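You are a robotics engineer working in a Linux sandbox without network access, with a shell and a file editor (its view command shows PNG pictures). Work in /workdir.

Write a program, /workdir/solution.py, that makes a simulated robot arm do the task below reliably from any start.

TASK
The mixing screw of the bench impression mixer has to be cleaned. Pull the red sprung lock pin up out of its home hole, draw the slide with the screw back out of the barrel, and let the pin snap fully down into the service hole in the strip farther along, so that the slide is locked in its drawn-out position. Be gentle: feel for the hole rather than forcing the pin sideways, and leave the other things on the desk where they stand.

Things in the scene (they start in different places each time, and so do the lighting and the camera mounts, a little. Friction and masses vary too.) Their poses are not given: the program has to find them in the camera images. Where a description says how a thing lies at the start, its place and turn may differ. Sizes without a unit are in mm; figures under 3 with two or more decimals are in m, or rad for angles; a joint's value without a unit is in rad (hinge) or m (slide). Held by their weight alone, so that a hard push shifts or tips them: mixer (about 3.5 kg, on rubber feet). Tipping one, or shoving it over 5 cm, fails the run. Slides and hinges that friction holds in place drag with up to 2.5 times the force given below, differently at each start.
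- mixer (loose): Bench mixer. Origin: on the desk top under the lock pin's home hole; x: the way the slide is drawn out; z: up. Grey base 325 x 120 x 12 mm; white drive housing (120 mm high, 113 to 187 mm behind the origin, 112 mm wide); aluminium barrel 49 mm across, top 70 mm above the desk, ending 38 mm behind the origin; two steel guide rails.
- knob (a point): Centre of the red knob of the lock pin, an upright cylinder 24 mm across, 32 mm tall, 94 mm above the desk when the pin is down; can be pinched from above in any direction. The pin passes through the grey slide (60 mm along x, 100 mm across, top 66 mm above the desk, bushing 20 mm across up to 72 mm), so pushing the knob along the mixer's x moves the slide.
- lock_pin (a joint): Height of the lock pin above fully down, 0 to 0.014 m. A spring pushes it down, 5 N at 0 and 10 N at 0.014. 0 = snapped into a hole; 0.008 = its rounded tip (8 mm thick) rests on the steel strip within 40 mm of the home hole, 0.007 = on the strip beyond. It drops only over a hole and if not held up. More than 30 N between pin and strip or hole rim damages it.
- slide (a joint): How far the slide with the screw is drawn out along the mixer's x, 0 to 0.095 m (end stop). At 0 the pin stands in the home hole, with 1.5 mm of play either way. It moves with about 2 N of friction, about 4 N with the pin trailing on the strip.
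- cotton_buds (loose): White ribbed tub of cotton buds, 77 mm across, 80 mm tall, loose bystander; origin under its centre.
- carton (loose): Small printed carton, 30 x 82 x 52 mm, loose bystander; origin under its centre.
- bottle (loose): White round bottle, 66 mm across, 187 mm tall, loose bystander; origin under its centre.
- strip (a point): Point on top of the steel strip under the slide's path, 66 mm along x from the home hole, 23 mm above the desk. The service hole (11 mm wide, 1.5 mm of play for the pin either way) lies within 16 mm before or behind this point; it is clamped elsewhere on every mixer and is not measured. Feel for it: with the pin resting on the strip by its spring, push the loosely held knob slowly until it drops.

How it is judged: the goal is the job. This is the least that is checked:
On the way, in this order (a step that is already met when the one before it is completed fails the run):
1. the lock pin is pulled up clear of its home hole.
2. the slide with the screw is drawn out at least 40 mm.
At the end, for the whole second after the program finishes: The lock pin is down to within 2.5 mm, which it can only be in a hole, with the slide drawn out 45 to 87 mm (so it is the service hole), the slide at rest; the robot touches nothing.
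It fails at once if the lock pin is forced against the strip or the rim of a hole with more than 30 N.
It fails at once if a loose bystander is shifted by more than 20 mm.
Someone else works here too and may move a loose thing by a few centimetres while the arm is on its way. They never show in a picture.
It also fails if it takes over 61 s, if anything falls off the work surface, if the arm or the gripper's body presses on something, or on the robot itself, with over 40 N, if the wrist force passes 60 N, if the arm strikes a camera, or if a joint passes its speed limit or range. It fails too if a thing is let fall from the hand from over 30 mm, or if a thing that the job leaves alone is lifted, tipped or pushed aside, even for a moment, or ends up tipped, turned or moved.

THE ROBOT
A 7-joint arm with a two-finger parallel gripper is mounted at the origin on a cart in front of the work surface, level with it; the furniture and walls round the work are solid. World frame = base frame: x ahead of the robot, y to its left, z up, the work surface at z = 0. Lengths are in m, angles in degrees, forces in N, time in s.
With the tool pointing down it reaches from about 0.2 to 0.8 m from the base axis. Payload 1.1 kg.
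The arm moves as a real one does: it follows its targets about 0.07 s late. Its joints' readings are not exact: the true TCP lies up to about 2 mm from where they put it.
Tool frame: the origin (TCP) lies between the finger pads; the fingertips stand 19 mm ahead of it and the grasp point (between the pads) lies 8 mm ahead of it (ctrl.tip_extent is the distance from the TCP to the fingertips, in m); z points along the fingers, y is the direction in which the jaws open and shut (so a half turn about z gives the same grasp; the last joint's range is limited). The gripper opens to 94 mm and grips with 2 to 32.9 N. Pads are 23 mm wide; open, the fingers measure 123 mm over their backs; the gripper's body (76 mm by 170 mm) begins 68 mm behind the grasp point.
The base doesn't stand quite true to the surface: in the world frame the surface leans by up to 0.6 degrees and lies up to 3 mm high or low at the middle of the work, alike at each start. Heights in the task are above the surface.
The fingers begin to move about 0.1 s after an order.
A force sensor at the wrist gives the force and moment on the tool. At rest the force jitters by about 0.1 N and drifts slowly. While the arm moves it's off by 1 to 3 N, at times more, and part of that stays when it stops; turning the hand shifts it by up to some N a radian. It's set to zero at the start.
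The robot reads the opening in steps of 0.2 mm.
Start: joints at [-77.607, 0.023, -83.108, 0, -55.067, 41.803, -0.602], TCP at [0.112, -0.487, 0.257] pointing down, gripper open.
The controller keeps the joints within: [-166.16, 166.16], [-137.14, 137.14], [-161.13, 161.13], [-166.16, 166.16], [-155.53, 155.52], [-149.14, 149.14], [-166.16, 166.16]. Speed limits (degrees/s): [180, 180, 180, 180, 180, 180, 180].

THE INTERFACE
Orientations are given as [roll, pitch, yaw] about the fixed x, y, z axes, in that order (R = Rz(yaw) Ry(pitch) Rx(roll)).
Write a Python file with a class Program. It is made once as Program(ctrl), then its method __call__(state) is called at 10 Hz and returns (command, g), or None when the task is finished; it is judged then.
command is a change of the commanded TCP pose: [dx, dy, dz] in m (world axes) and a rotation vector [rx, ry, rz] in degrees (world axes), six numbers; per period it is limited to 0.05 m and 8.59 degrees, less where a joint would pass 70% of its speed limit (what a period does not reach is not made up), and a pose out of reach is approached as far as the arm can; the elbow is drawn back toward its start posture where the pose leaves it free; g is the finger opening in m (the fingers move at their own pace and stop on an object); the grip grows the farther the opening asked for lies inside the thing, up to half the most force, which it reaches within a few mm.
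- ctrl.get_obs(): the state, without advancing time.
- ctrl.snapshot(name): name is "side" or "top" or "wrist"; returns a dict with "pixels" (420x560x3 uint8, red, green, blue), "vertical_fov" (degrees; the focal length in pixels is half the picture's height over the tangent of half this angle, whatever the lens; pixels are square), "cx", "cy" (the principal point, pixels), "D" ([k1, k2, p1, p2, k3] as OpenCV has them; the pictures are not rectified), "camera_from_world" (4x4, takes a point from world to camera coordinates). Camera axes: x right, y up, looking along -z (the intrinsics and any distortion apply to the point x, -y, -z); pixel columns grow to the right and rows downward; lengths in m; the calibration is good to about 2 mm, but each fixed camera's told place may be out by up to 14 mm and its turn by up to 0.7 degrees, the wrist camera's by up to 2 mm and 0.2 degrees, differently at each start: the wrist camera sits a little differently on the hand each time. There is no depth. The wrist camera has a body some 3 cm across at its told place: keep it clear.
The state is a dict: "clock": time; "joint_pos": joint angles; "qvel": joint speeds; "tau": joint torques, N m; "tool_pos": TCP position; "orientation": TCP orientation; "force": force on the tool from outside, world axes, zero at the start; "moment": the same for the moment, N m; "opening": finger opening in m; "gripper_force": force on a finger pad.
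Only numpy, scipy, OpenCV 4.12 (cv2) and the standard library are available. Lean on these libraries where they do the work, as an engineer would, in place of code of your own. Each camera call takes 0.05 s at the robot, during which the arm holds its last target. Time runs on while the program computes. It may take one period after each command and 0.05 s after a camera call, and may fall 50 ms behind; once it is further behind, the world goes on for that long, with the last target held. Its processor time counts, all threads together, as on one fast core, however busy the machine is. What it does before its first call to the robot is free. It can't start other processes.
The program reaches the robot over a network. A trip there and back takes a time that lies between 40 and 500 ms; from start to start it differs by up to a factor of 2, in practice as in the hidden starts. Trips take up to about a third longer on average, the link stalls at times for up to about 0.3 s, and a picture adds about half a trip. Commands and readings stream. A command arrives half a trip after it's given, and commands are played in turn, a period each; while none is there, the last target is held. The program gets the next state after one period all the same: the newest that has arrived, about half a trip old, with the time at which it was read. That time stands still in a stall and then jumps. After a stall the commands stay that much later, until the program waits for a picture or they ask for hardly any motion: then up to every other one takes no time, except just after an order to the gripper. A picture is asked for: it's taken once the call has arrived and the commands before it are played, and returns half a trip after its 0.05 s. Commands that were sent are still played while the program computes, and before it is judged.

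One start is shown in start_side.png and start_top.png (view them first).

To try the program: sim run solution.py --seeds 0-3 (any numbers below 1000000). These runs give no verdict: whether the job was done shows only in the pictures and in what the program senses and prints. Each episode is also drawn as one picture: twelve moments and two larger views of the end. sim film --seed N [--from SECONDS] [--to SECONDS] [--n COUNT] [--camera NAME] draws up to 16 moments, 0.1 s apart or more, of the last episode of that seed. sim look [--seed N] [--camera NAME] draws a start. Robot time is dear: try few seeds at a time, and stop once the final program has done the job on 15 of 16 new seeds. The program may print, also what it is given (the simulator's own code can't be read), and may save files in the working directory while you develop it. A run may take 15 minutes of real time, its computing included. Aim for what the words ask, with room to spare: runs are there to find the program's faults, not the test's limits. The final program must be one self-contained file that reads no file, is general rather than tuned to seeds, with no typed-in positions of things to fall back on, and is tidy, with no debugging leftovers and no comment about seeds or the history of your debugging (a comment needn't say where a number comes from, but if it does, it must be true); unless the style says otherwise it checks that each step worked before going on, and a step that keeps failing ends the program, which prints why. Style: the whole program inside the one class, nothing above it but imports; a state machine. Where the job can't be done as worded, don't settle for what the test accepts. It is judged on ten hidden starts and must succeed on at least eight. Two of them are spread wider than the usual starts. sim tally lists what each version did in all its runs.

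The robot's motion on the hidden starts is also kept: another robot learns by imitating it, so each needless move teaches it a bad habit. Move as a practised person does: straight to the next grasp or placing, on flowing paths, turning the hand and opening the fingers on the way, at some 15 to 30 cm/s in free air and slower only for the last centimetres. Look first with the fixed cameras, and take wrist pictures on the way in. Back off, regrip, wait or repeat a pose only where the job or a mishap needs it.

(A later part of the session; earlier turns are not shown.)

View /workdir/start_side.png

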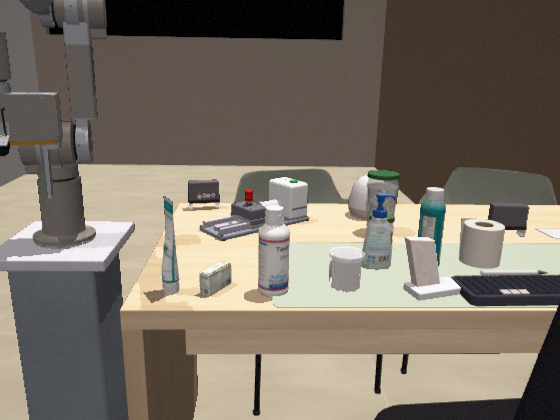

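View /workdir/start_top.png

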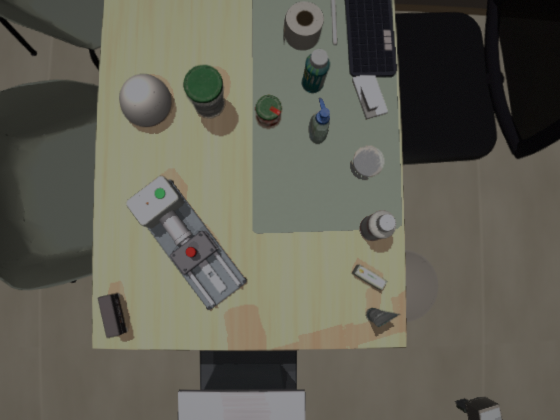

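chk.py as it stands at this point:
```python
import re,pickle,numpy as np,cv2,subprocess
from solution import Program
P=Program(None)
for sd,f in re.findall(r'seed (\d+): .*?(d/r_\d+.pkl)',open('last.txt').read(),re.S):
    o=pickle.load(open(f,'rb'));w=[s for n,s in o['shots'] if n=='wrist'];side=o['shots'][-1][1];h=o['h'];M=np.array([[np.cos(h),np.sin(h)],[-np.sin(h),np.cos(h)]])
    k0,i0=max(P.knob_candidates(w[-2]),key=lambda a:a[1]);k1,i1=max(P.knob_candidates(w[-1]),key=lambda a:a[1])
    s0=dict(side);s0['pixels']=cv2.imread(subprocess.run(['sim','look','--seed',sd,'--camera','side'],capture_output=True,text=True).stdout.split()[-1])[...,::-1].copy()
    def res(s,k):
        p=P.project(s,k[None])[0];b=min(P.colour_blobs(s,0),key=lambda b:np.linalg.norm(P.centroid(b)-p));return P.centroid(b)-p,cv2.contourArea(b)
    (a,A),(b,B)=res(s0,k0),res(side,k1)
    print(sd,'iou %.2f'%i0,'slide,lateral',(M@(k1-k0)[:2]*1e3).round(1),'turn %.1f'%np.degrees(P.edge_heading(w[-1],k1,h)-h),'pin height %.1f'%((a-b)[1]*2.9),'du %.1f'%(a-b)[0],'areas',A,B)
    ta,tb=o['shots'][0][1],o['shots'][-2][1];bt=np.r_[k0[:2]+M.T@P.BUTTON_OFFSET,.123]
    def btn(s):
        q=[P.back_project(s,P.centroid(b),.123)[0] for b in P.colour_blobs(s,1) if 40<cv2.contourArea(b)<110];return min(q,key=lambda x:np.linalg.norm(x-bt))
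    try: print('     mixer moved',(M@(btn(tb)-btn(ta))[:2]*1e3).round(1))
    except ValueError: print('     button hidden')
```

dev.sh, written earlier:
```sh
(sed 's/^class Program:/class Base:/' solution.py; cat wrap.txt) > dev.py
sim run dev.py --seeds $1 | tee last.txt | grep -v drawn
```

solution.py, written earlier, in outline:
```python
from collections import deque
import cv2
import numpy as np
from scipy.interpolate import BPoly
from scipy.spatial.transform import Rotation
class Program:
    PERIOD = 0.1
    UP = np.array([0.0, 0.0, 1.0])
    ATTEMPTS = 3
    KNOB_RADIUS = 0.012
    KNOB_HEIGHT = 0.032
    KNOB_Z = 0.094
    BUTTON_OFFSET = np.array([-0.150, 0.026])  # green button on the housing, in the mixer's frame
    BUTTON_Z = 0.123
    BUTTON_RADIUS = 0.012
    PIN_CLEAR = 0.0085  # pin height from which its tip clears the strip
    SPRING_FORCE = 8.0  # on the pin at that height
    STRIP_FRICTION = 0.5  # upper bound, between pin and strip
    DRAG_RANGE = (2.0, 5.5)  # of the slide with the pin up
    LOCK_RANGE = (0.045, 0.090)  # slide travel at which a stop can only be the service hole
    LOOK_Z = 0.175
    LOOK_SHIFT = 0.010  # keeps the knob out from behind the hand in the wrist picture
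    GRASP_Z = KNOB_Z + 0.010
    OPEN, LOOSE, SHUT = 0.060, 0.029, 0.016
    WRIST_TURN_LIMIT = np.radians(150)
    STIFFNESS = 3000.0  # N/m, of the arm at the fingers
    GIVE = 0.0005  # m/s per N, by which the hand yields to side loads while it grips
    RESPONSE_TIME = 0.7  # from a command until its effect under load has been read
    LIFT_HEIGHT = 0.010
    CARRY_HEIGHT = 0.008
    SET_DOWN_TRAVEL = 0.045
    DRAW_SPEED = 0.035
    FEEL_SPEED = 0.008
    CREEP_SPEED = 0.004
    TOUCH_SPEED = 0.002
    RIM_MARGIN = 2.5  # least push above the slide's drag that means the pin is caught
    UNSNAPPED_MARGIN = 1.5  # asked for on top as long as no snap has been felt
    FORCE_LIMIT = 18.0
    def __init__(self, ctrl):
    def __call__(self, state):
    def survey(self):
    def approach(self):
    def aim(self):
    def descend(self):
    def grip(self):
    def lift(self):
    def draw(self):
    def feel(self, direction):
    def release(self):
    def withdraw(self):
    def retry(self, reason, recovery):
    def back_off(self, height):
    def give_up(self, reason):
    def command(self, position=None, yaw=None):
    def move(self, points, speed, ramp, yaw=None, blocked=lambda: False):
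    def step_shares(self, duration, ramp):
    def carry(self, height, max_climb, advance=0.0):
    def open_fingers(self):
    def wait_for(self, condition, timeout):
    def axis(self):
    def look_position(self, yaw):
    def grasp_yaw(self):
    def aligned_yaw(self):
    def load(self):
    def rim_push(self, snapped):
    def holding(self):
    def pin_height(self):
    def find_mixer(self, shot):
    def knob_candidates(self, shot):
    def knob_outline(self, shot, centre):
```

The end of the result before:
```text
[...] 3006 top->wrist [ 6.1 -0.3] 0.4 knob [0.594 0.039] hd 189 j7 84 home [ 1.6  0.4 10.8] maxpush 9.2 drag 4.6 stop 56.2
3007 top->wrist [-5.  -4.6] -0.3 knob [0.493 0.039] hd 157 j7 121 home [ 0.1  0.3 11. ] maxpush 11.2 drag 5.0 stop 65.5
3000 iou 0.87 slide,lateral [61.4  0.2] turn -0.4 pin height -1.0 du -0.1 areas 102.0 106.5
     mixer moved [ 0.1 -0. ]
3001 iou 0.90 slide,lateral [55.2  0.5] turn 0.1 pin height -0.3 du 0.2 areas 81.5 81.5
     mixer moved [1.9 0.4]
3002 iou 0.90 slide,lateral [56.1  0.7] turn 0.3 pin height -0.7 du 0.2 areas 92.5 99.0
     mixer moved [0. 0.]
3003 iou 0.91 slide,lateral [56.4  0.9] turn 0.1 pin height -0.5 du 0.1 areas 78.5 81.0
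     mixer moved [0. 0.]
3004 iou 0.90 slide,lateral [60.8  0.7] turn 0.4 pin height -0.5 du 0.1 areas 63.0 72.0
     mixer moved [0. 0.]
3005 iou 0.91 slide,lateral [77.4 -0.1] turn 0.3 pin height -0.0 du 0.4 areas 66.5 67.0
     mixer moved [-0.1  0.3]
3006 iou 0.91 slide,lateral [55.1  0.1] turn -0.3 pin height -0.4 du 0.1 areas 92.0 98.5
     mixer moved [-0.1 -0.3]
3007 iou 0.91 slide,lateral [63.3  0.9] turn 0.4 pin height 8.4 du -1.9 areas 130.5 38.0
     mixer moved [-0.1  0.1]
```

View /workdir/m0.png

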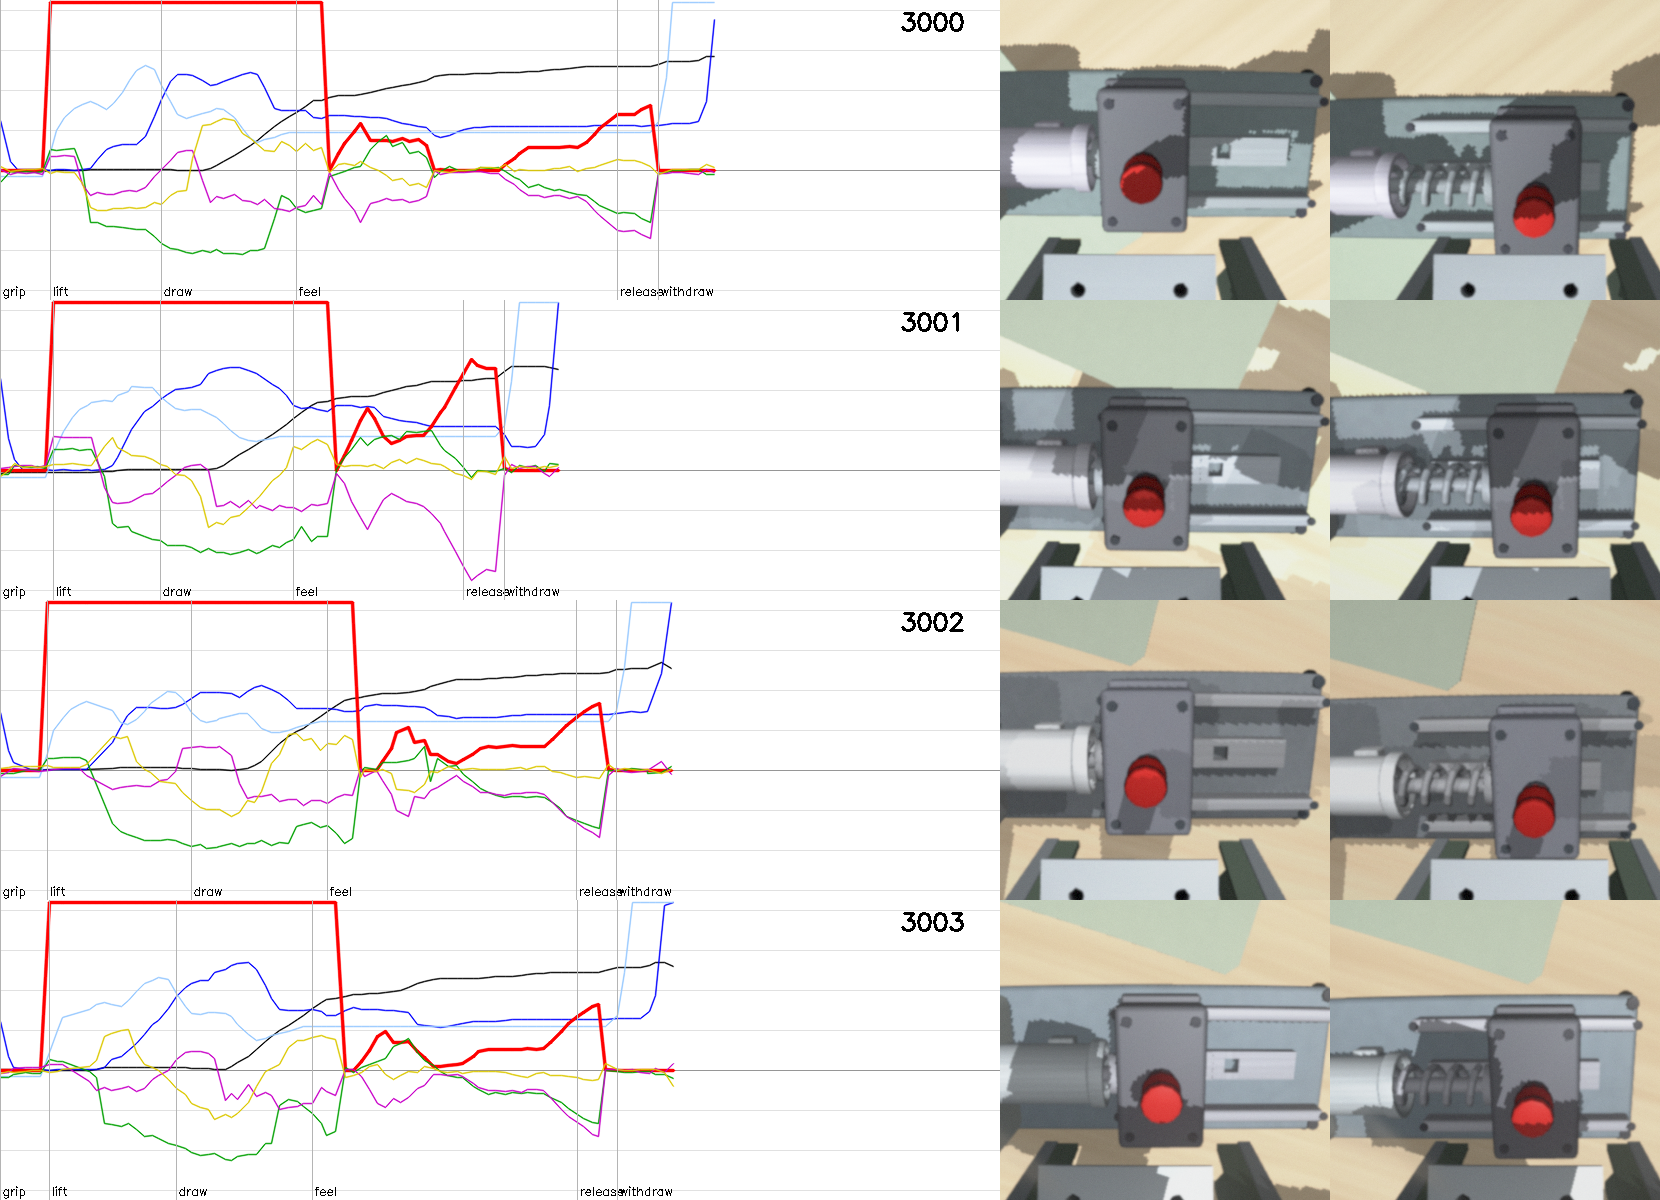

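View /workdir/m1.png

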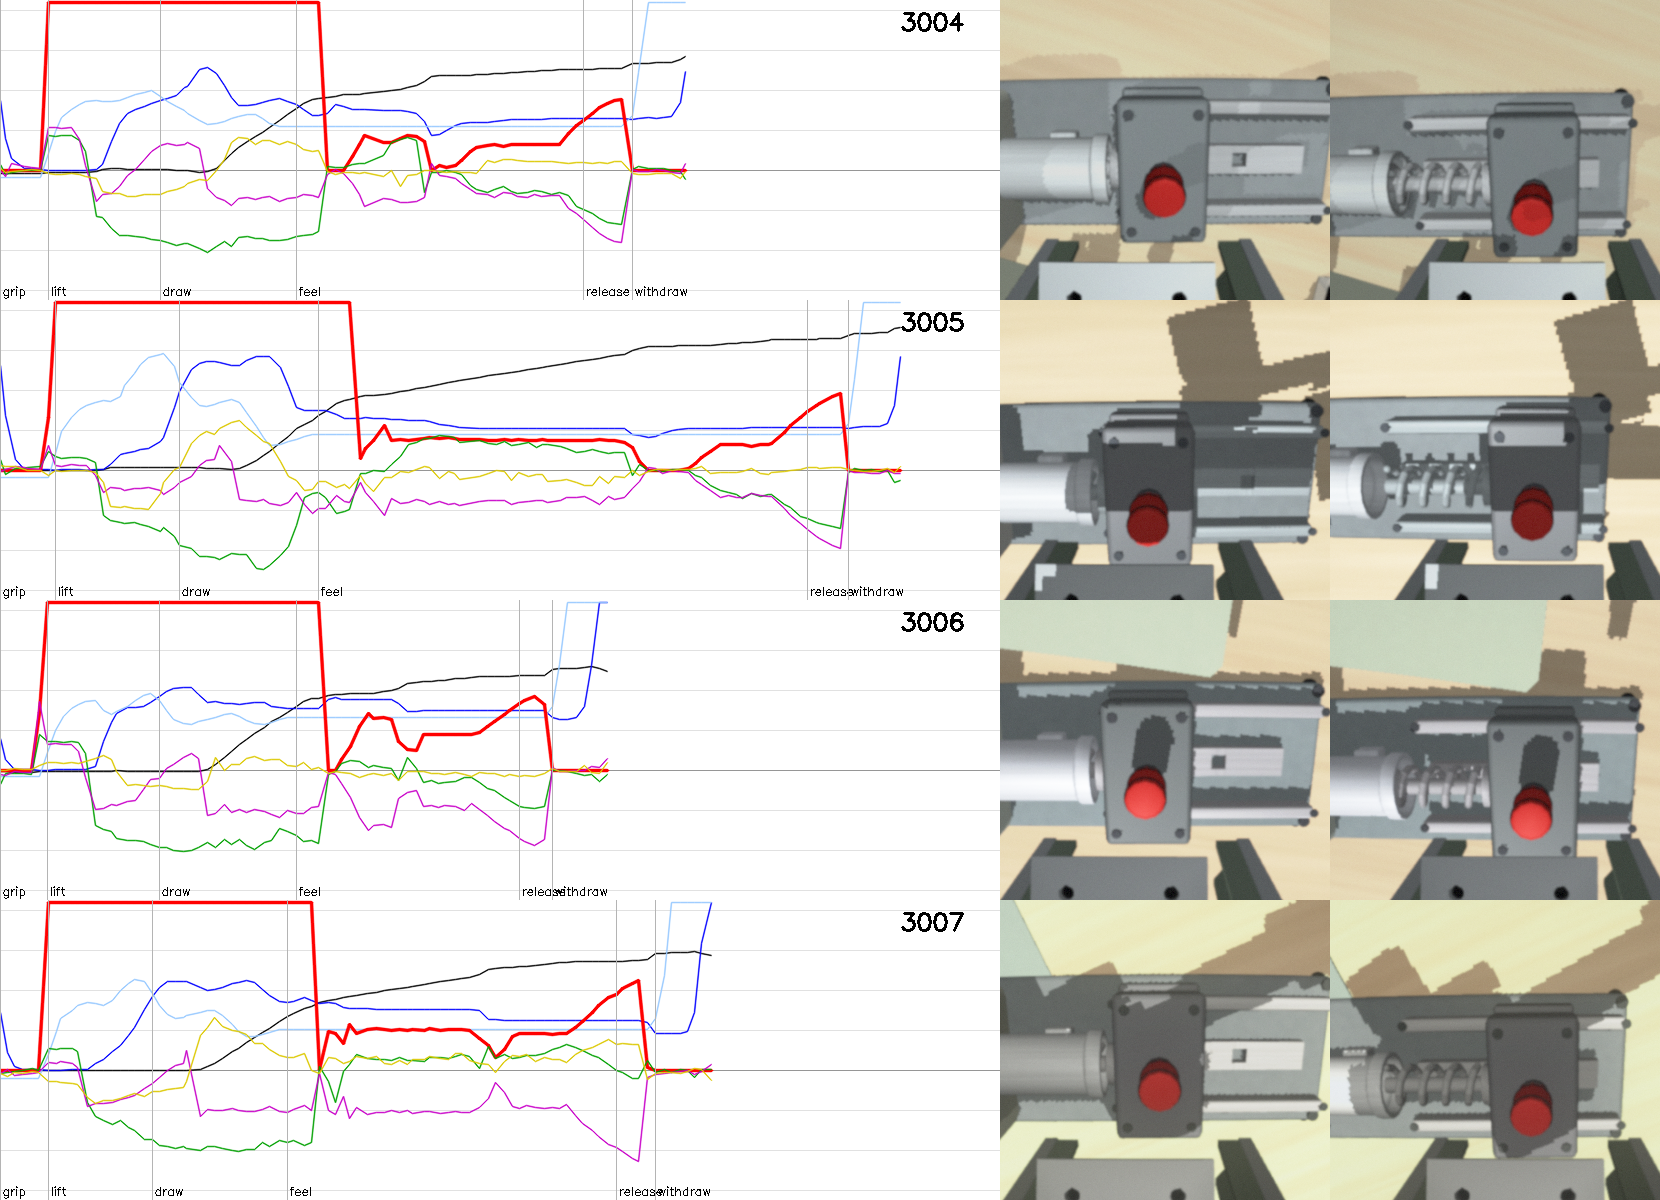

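```bash
cd /workdir; cat > w.py <<'E'
import pickle,cv2,numpy as np,sys,subprocess
o=pickle.load(open(sys.argv[2],'rb'));a=cv2.imread(subprocess.run(['sim','look','--seed',sys.argv[1],'--camera','side'],capture_output=True,text=True).stdout.split()[-1]);b=o['shots'][-1][1]['pixels'][...,::-1]
cv2.imwrite('m.png',np.hstack([cv2.resize(i[160:250,190:310],None,fx=7,fy=7,interpolation=cv2.INTER_NEAREST) for i in (a,b)]))
E
python3 w.py 3007 d/r_1799224425373801.pkl; bash dev.sh 3008-3015; python3 plot.py; python3 chk.py
```

View /workdir/m.png

View /workdir/m0.png

View /workdir/m1.png

```text
seed 3008: ran (14.31 s)
  peaks (forces smoothed over 0.04 s; joint_speed as a share of its limit): {'wrist_N': 12.26, 'joint_speed': 0.23}
  printed:
    d/r_1799224501771942.pkl
seed 3009: ran (16.09 s)
  peaks (forces smoothed over 0.04 s; joint_speed as a share of its limit): {'wrist_N': 11.78, 'joint_speed': 0.27}
  printed:
    d/r_1799224505528018.pkl
seed 3010: ran (18.06 s)
  peaks (forces smoothed over 0.04 s; joint_speed as a share of its limit): {'wrist_N': 13.21, 'joint_speed': 0.28}
  printed:
    d/r_1799224505683166.pkl
seed 3011: ran (18.77 s)
  peaks (forces smoothed over 0.04 s; joint_speed as a share of its limit): {'wrist_N': 13.89, 'joint_speed': 0.29}
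  printed:
    d/r_1799224505288107.pkl
seed 3012: ran (19.61 s, 0.07 s of it while the program computed)
  peaks (forces smoothed over 0.04 s; joint_speed as a share of its limit): {'wrist_N': 12.01, 'joint_speed': 0.26}
  printed:
    d/r_1799224519114277.pkl
seed 3013: ran (19.68 s)
  peaks (forces smoothed over 0.04 s; joint_speed as a share of its limit): {'wrist_N': 13.22, 'joint_speed': 0.27}
  printed:
    d/r_1799224525784190.pkl
seed 3014: ran (15.46 s)
  peaks (forces smoothed over 0.04 s; joint_speed as a share of its limit): {'wrist_N': 11.89, 'joint_speed': 0.22}
  printed:
    d/r_1799224520523120.pkl
seed 3015: ran (16.89 s)
  peaks (forces smoothed over 0.04 s; joint_speed as a share of its limit): {'wrist_N': 11.16, 'joint_speed': 0.28}
  printed:
    d/r_1799224520356930.pkl
8 run
3008 top->wrist [-7.6 13.3] -0.4 knob [0.485 0.043] hd 209 j7 62 home [ 2.6  0.3 10.9] maxpush 8.9 drag 3.1 stop 52.2
3009 top->wrist [18.5  4.5] -0.4 knob [0.535 0.082] hd 175 j7 105 home [ 0.7  0.4 11. ] maxpush 10.9 drag 4.9 stop 62.5
3010 top->wrist [ 9.5 -9.5] -1.1 knob [0.534 0.013] hd 165 j7 109 home [ 4.1  0.5 10.8] maxpush 10.5 drag 5.1 stop 67.4
3011 top->wrist [11.8  3. ] 0.8 knob [0.521 0.014] hd 164 j7 110 home [ 3.9  0.5 10.8] maxpush 8.8 drag 3.6 stop 67.3
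3012 top->wrist [2.7 2.5] 0.4 knob [0.541 0.063] hd 176 j7 102 home [ 1.4  0.4 10.8] maxpush 8.7 drag 2.7 stop 76.6
3013 top->wrist [ -8.  -11.1] -0.3 knob [0.527 0.113] hd 174 j7 110 home [ 3.9  0.5 11. ] maxpush 8.1 drag 3.4 stop 73.8
3014 top->wrist [  2.7 -21.3] -0.5 knob [ 0.496 -0.095] hd 219 j7 33 home [ 0.3  0.7 11. ] maxpush 7.2 drag 2.5 stop 60.1
3015 top->wrist [ 12.2 -11.8] 0.8 knob [0.491 0.057] hd 179 j7 98 home [ 3.   0.4 10.8] maxpush 7.9 drag 3.6 stop 68.5
3008 iou 0.90 slide,lateral [54.   2.5] turn 0.1 pin height -0.7 du 0.1 areas 88.0 85.5
     mixer moved [0.7 1.6]
3009 iou 0.89 slide,lateral [60.1  0. ] turn -0.3 pin height 0.7 du 0.0 areas 81.0 83.0
     mixer moved [0. 0.]
3010 iou 0.89 slide,lateral [68.1  0.2] turn 0.4 pin height -1.7 du -0.2 areas 81.5 90.0
     mixer moved [ 0.2 -0.6]
3011 iou 0.90 slide,lateral [68.3 -0.8] turn -0.4 pin height -115.9 du 38.9 areas 82.0 590.0
     mixer moved [-0.  -0.1]
3012 iou 0.91 slide,lateral [75.1  0.3] turn 0.4 pin height -0.3 du 0.2 areas 88.0 81.0
     mixer moved [-0.1 -0.1]
3013 iou 0.87 slide,lateral [74.3 -0. ] turn 0.4 pin height -1.6 du -0.1 areas 78.5 75.0
     mixer moved [ 0.3 -0.4]
3014 iou 0.93 slide,lateral [57.6  0.2] turn -0.1 pin height -1.2 du -0.5 areas 113.0 159.5
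     mixer moved [0. 0.]
3015 iou 0.91 slide,lateral [69.9 -0. ] turn -0.4 pin height 0.1 du 0.2 areas 76.0 79.5
     mixer moved [0. 0.]
```

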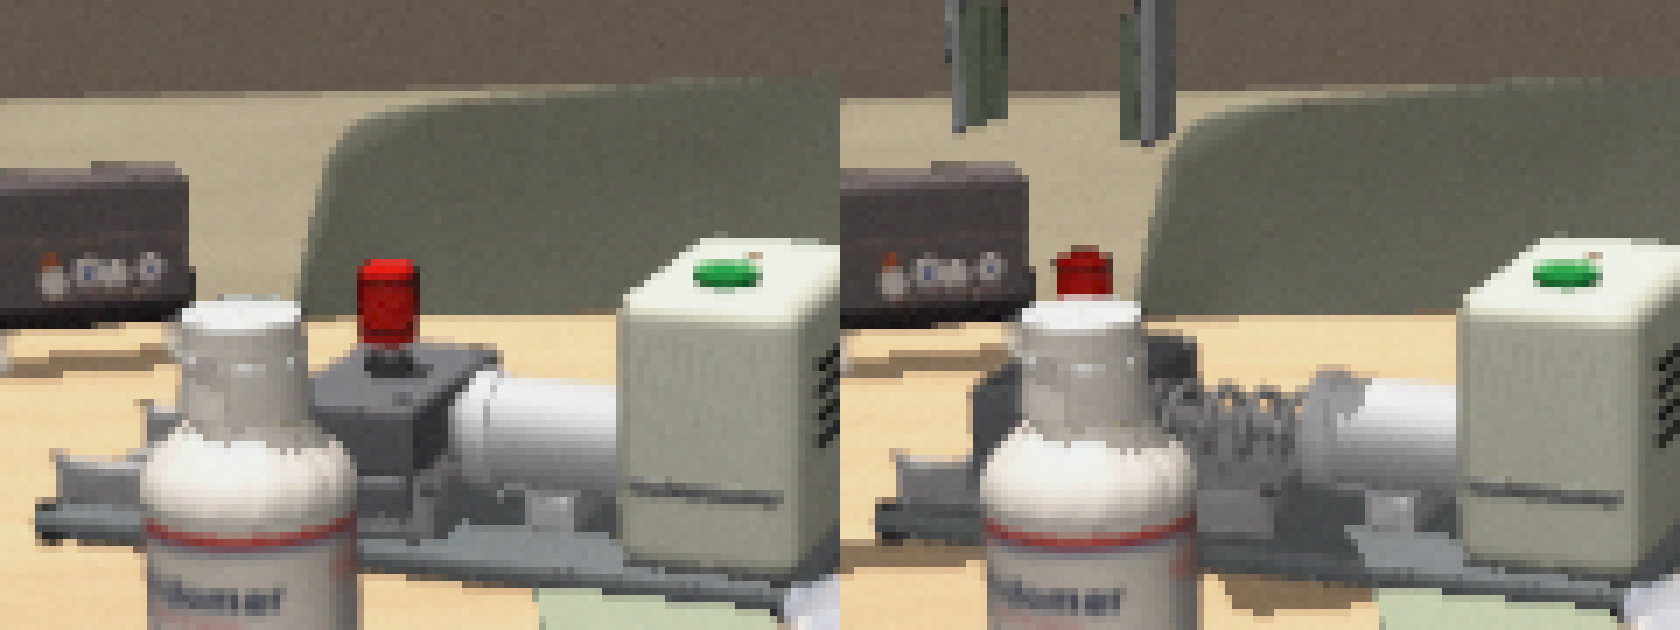

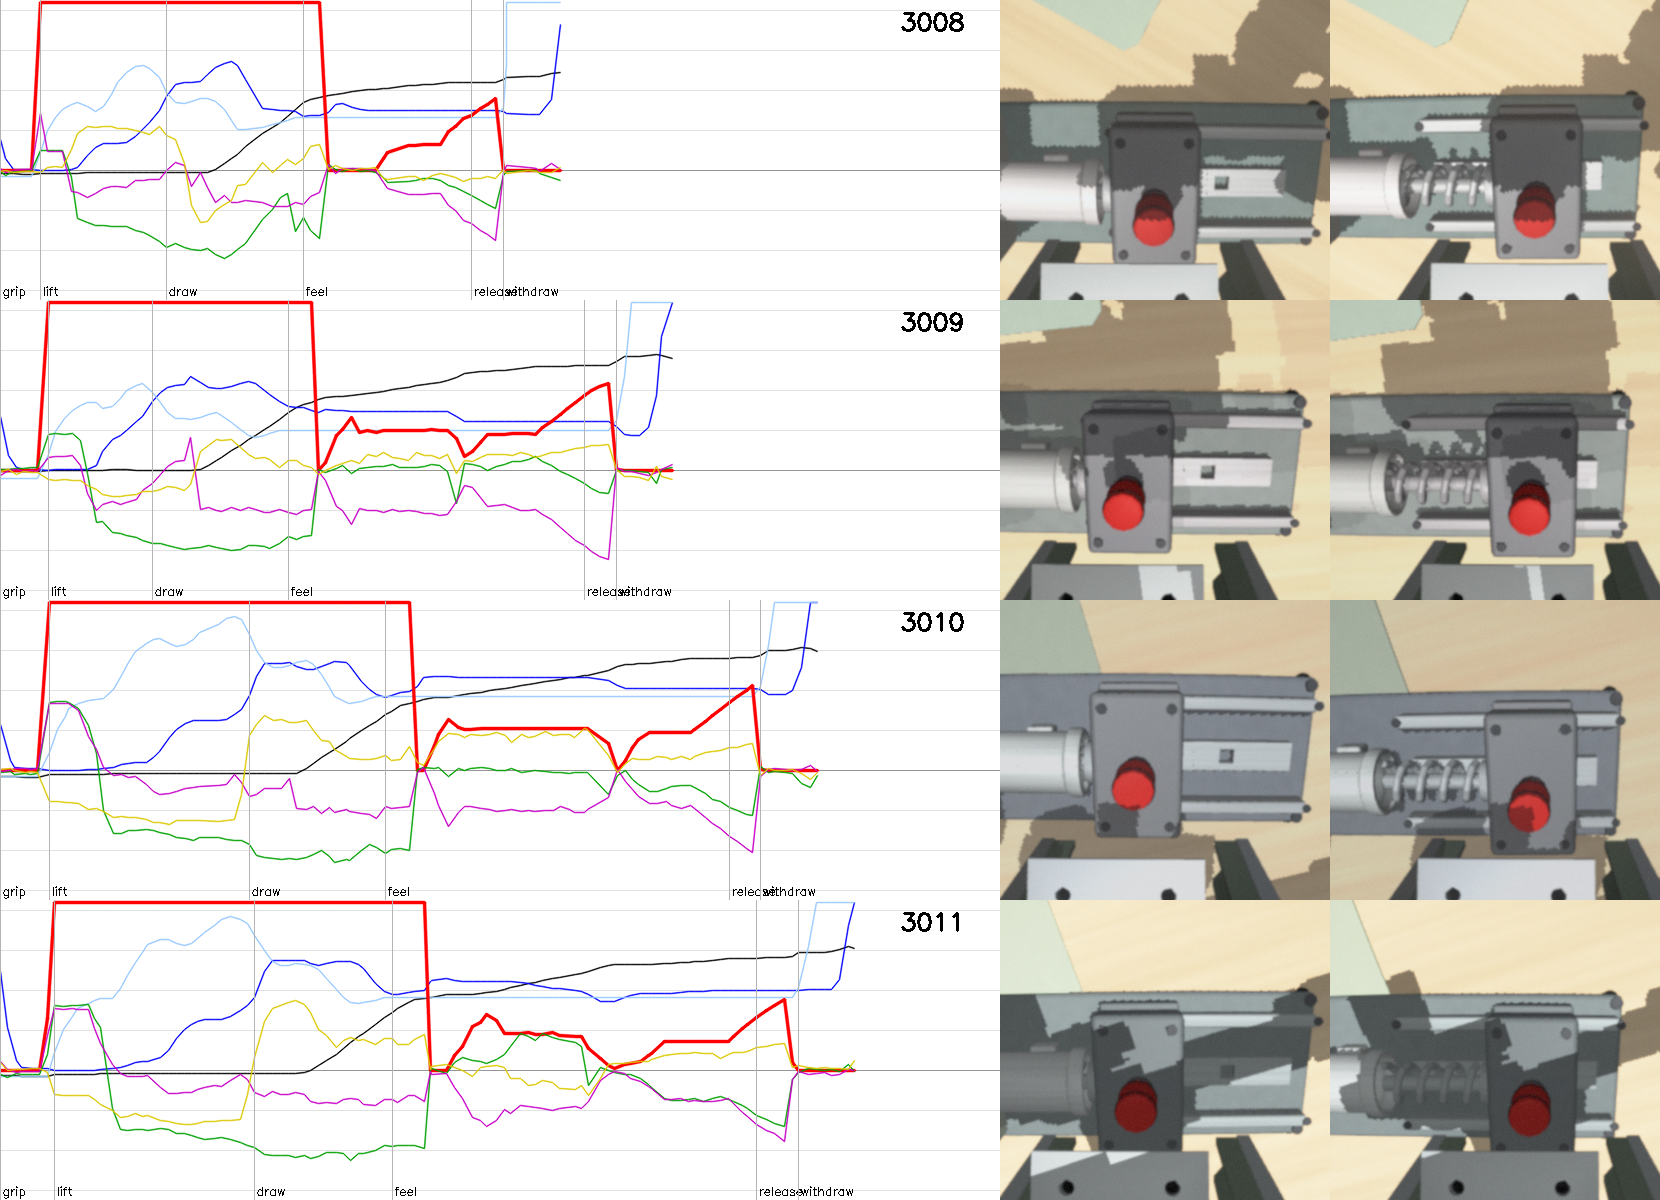

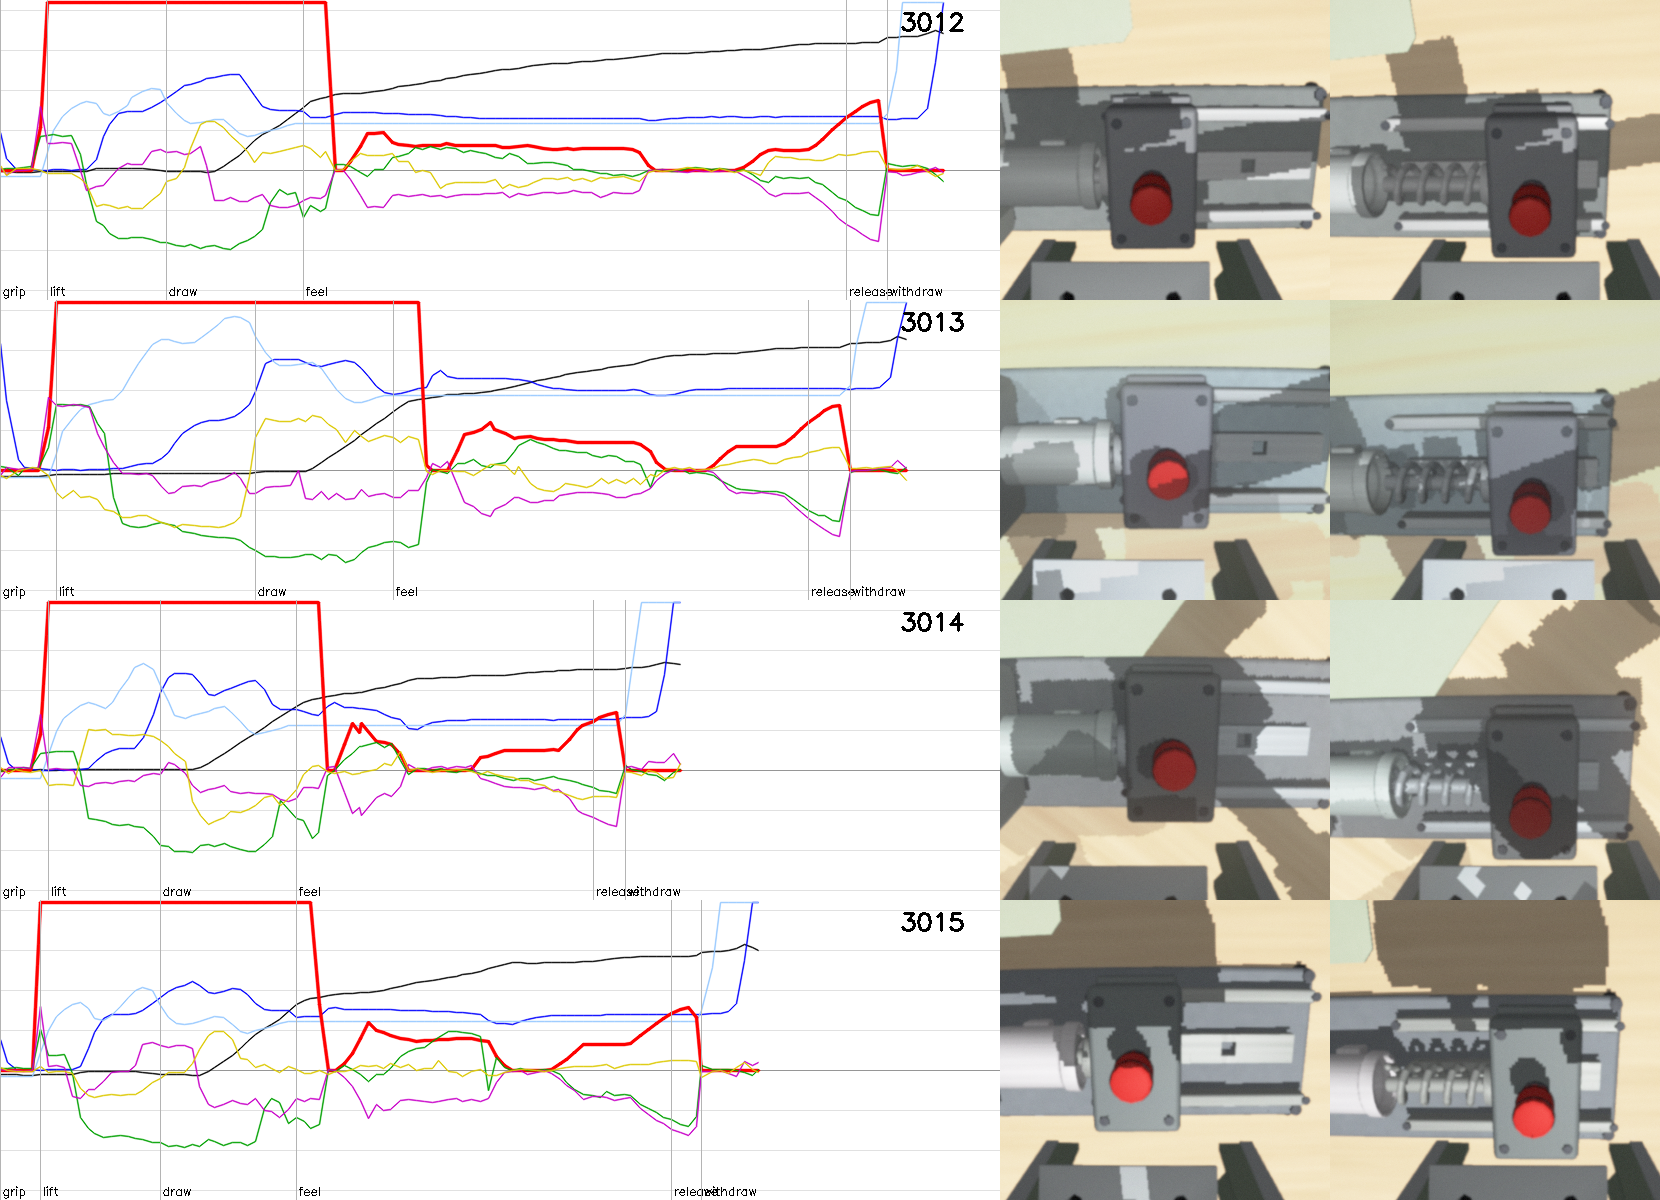

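```bash
cd /workdir; cat > x.py <<'E'
import pickle,glob,cv2,numpy as np,subprocess
from solution import Program
P=Program(None);ims=[]
for f in sorted(glob.glob('d/r_*'))[-16:]:
    o=pickle.load(open(f,'rb'));a,b=o['shots'][0][1]['pixels'],o['shots'][-2][1]['pixels']
    ims.append(np.dstack([b[...,1],a[...,1],a[...,1]])[:360,90:440])
cv2.imwrite('m.png',np.clip(np.vstack([np.hstack(ims[i:i+4]) for i in range(0,16,4)])*1.5,0,255).astype(np.uint8))
o=pickle.load(open('d/r_1799224425373801.pkl','rb'));side=o['shots'][-1][1];w=[s for n,s in o['shots'] if n=='wrist']
k=[max(P.knob_candidates(x),key=lambda a:a[1])[0] for x in w];print('3007 predicted top row shift if down',P.knob_outline(side,k[1])[:,0,1].min()-P.knob_outline(side,k[0])[:,0,1].min())
E
python3 x.py; cp m.png m0.png; python3 w.py 3011 d/r_1799224505288107.pkl; sim run solution.py --seeds 4000; sim tally | tail -8; sed -n 150,215p solution.py; awk 'length>120' solution.py
```

View /workdir/m0.png

View /workdir/m.png

```text
3007 predicted top row shift if down -1.5605927
seed 4000: ran (15.1 s)
  peaks (forces smoothed over 0.04 s; joint_speed as a share of its limit): {'wrist_N': 12.98, 'joint_speed': 0.28}
seed 4000 drawn, picture: /workdir/pics/film_48_4000.png
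1 run
version 6, dev.py: 4 runs, on seeds 4-7; peak wrist force 14 N, highest fall 0 mm, largest shift of a thing to be left alone 0 mm
version 7, inj100.py: 1 runs, on seeds 100; peak wrist force 17 N, highest fall 0 mm, largest shift of a thing to be left alone 0 mm
version 8, inj114.py: 1 runs, on seeds 114; peak wrist force 12 N, highest fall 0 mm, largest shift of a thing to be left alone 0 mm
version 9, inj111.py: 1 runs, on seeds 111; peak wrist force 14 N, highest fall 0 mm, largest shift of a thing to be left alone 0 mm
version 10, inj141.py: 1 runs, on seeds 141; peak wrist force 13 N, highest fall 0 mm, largest shift of a thing to be left alone 0 mm
version 11, dev.py: 8 runs, on seeds 2000-2007; peak wrist force 17 N, highest fall 0 mm, largest shift of a thing to be left alone 0 mm
version 12, dev.py: 16 runs, on seeds 3000-3015; peak wrist force 14 N, highest fall 0 mm, largest shift of a thing to be left alone 0 mm
version 13, solution.py as it stands: 1 runs, on seeds 4000; peak wrist force 13 N, highest fall 0 mm, largest shift of a thing to be left alone 0 mm
        for _ in range(round(5.0 / self.PERIOD)):
            pull = -self.load()[2]
            if not self.holding() or pull > self.FORCE_LIMIT:
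                break
            if self.pin_height() > self.PIN_CLEAR and pull > 4:
                return self.draw()
            yield self.carry(self.LIFT_HEIGHT, max_climb=0.03)
        return self.retry("the pin did not come up", self.back_off(self.LOOK_Z))

    def draw(self):
        """Draw the slide to just short of the nearest place for the hole, easing the pin down to the strip."""
        distance = self.SET_DOWN_TRAVEL - (self.target - self.home) @ self.axis()
        drags = []
        for share in self.step_shares(distance / self.DRAW_SPEED, ramp=0.4):
            drag = -self.load() @ self.axis()
            if drag > self.FORCE_LIMIT:
                return self.give_up("the slide jams")
            if (self.obs["tool_pos"] - self.home) @ self.axis() > 0.005:
                drags.append(drag)
            yield self.carry(self.CARRY_HEIGHT, max_climb=0.003, advance=share * distance)
        if not (drags and self.holding()):
            return self.give_up("the slide did not come along")
        self.drag = np.clip(np.median(drags), *self.DRAG_RANGE)
        return self.feel(direction=1)

    def feel(self, direction):
        """Push the loosely held knob along the strip until the pin has dropped and is caught.

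        The push slackens as the pin snaps in; from there the hand only creeps,
        until the hole's far rim stops the slide.
        """
        self.opening = self.LOOSE
        way = direction * self.axis()
        gap = self.LOOSE / 2 - self.KNOB_RADIUS
        nearest, farthest = self.LOCK_RANGE
        touching_from = None  # progress by which the pad must have crossed the gap
        creep_until = -np.inf
        speed = self.FEEL_SPEED
        for _ in range(round(15.0 / self.PERIOD)):
            progress = (self.obs["tool_pos"] - self.home) @ way - gap
            travel = direction * progress
            if progress > max(direction * nearest, direction * farthest):
                break
            if self.fresh and self.obs["opening"] > self.LOOSE - 0.002:
                push = 2 * self.obs["gripper_force"]  # the reading is the mean of the two pads
                if touching_from is None:
                    touching_from = progress + gap + 0.001
                if progress > touching_from and push < 0.7 * self.drag:
                    creep_until = progress + 0.008
                snapped = progress < creep_until
                headroom = self.rim_push(snapped) - push
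                if headroom < 0 and nearest < travel < farthest:
                    return self.release()
                if push > self.FORCE_LIMIT:
                    return self.give_up(f"the slide jams at {travel * 1000:.0f} mm")
                top_speed = self.CREEP_SPEED if snapped else self.FEEL_SPEED
                speed = np.interp(headroom, [0.5, 3.0], [self.TOUCH_SPEED, top_speed])
            yield self.command(self.target + way * speed * self.PERIOD)
        return self.retry("the pin found no hole", self.feel(-direction))

    def release(self):
        """Let go of the knob."""
        if not (yield from self.open_fingers()):
            print("Stopped: the fingers do not open.")
            return None
        return self.withdraw()
```

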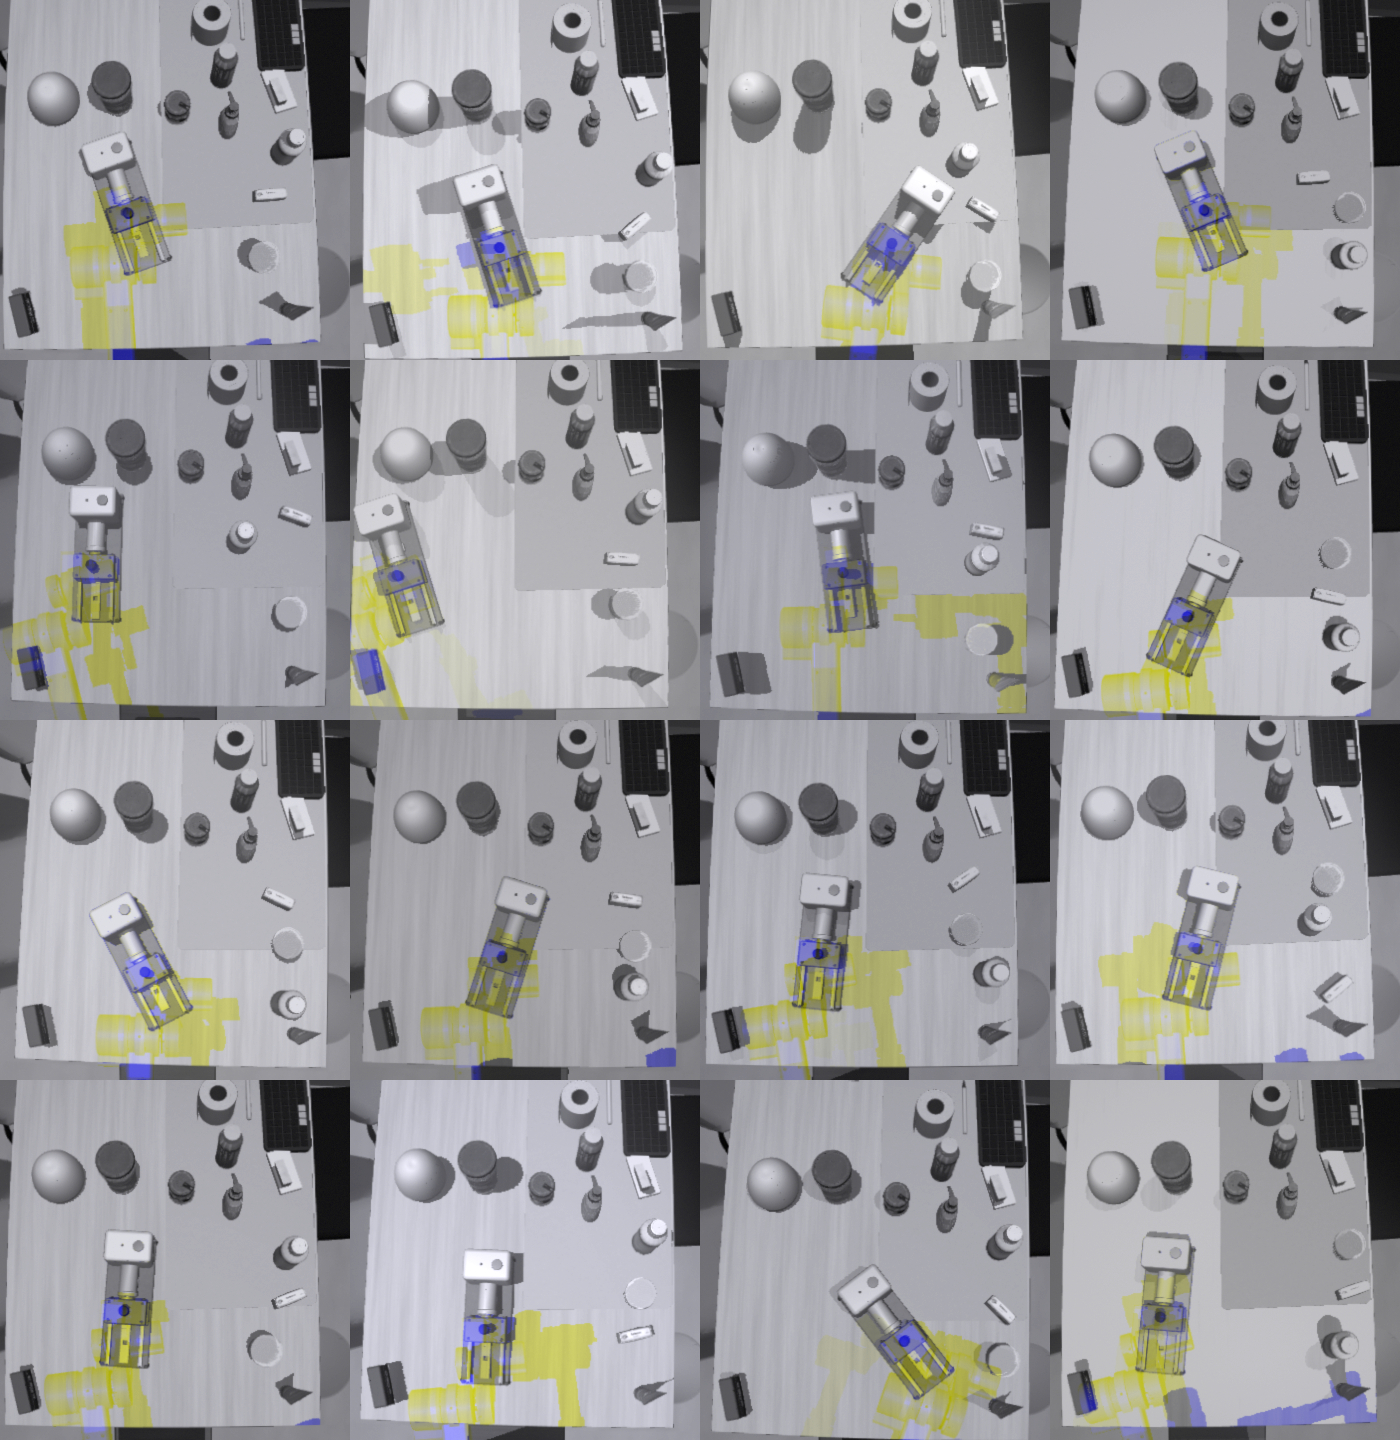

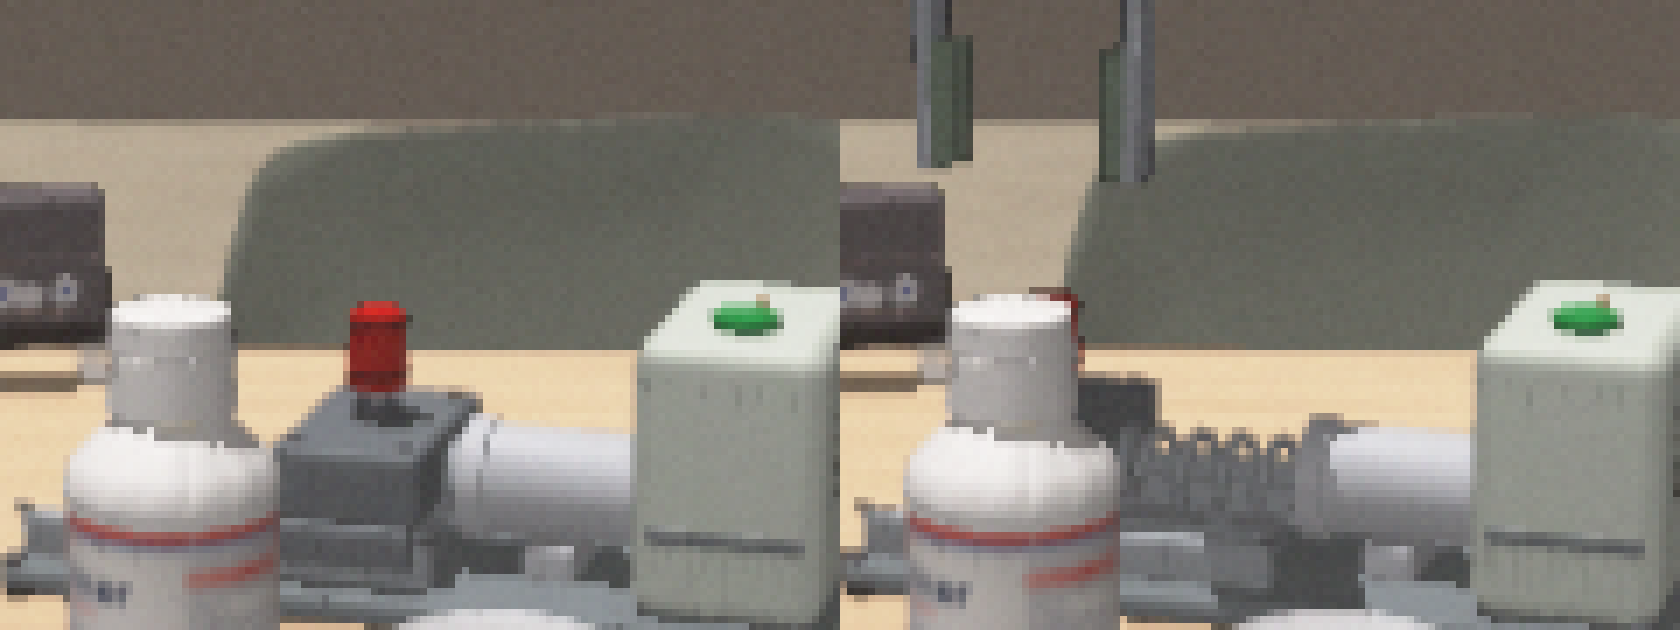

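View /workdir/pics/film_48_4000.png

```bash
cd /workdir; mkdir -p scratch; mv a.py b.py c.py t.py u.py v.py v1.py w.py x.py vis0.py ed*.py inj* exp.py probe.py dev.* chk.py plot.py wrap.txt last.txt looks.txt fl.txt m*.png d scratch/; rm -rf __pycache__; ls; sim tally | head -6; grep -n -i "seed\|open(\|pickle" solution.py
```

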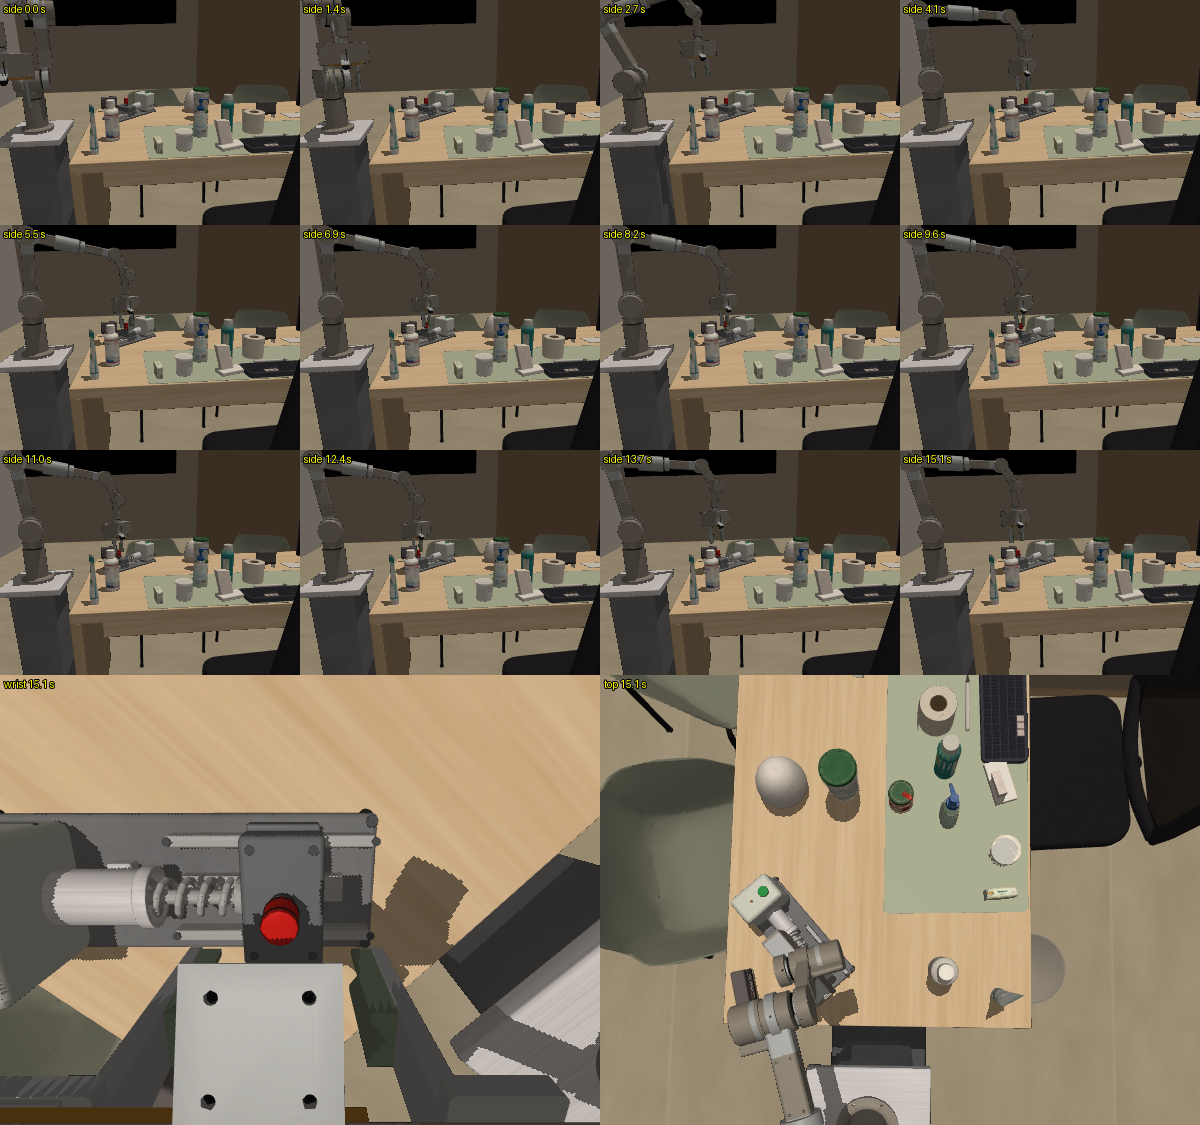

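```text
pics
scratch
solution.py
start_side.png
start_top.png
versions 1-1: 2 runs
version 2, probe.py: 3 runs, on seeds 0-2; peak wrist force 1 N, highest fall 0 mm, largest shift of a thing to be left alone 0 mm
version 3, exp.py: 2 runs, on seeds 0-1; peak wrist force 18 N, highest fall 0 mm, largest shift of a thing to be left alone 0 mm
version 4, dev.py: 4 runs, on seeds 0-3; peak wrist force 15 N, highest fall 0 mm, largest shift of a thing to be left alone 0 mm
version 5, dev.py: 4 runs, on seeds 0-3; peak wrist force 18 N, highest fall 0 mm, largest shift of a thing to be left alone 0 mm
version 6, dev.py: 4 runs, on seeds 4-7; peak wrist force 14 N, highest fall 0 mm, largest shift of a thing to be left alone 0 mm
```

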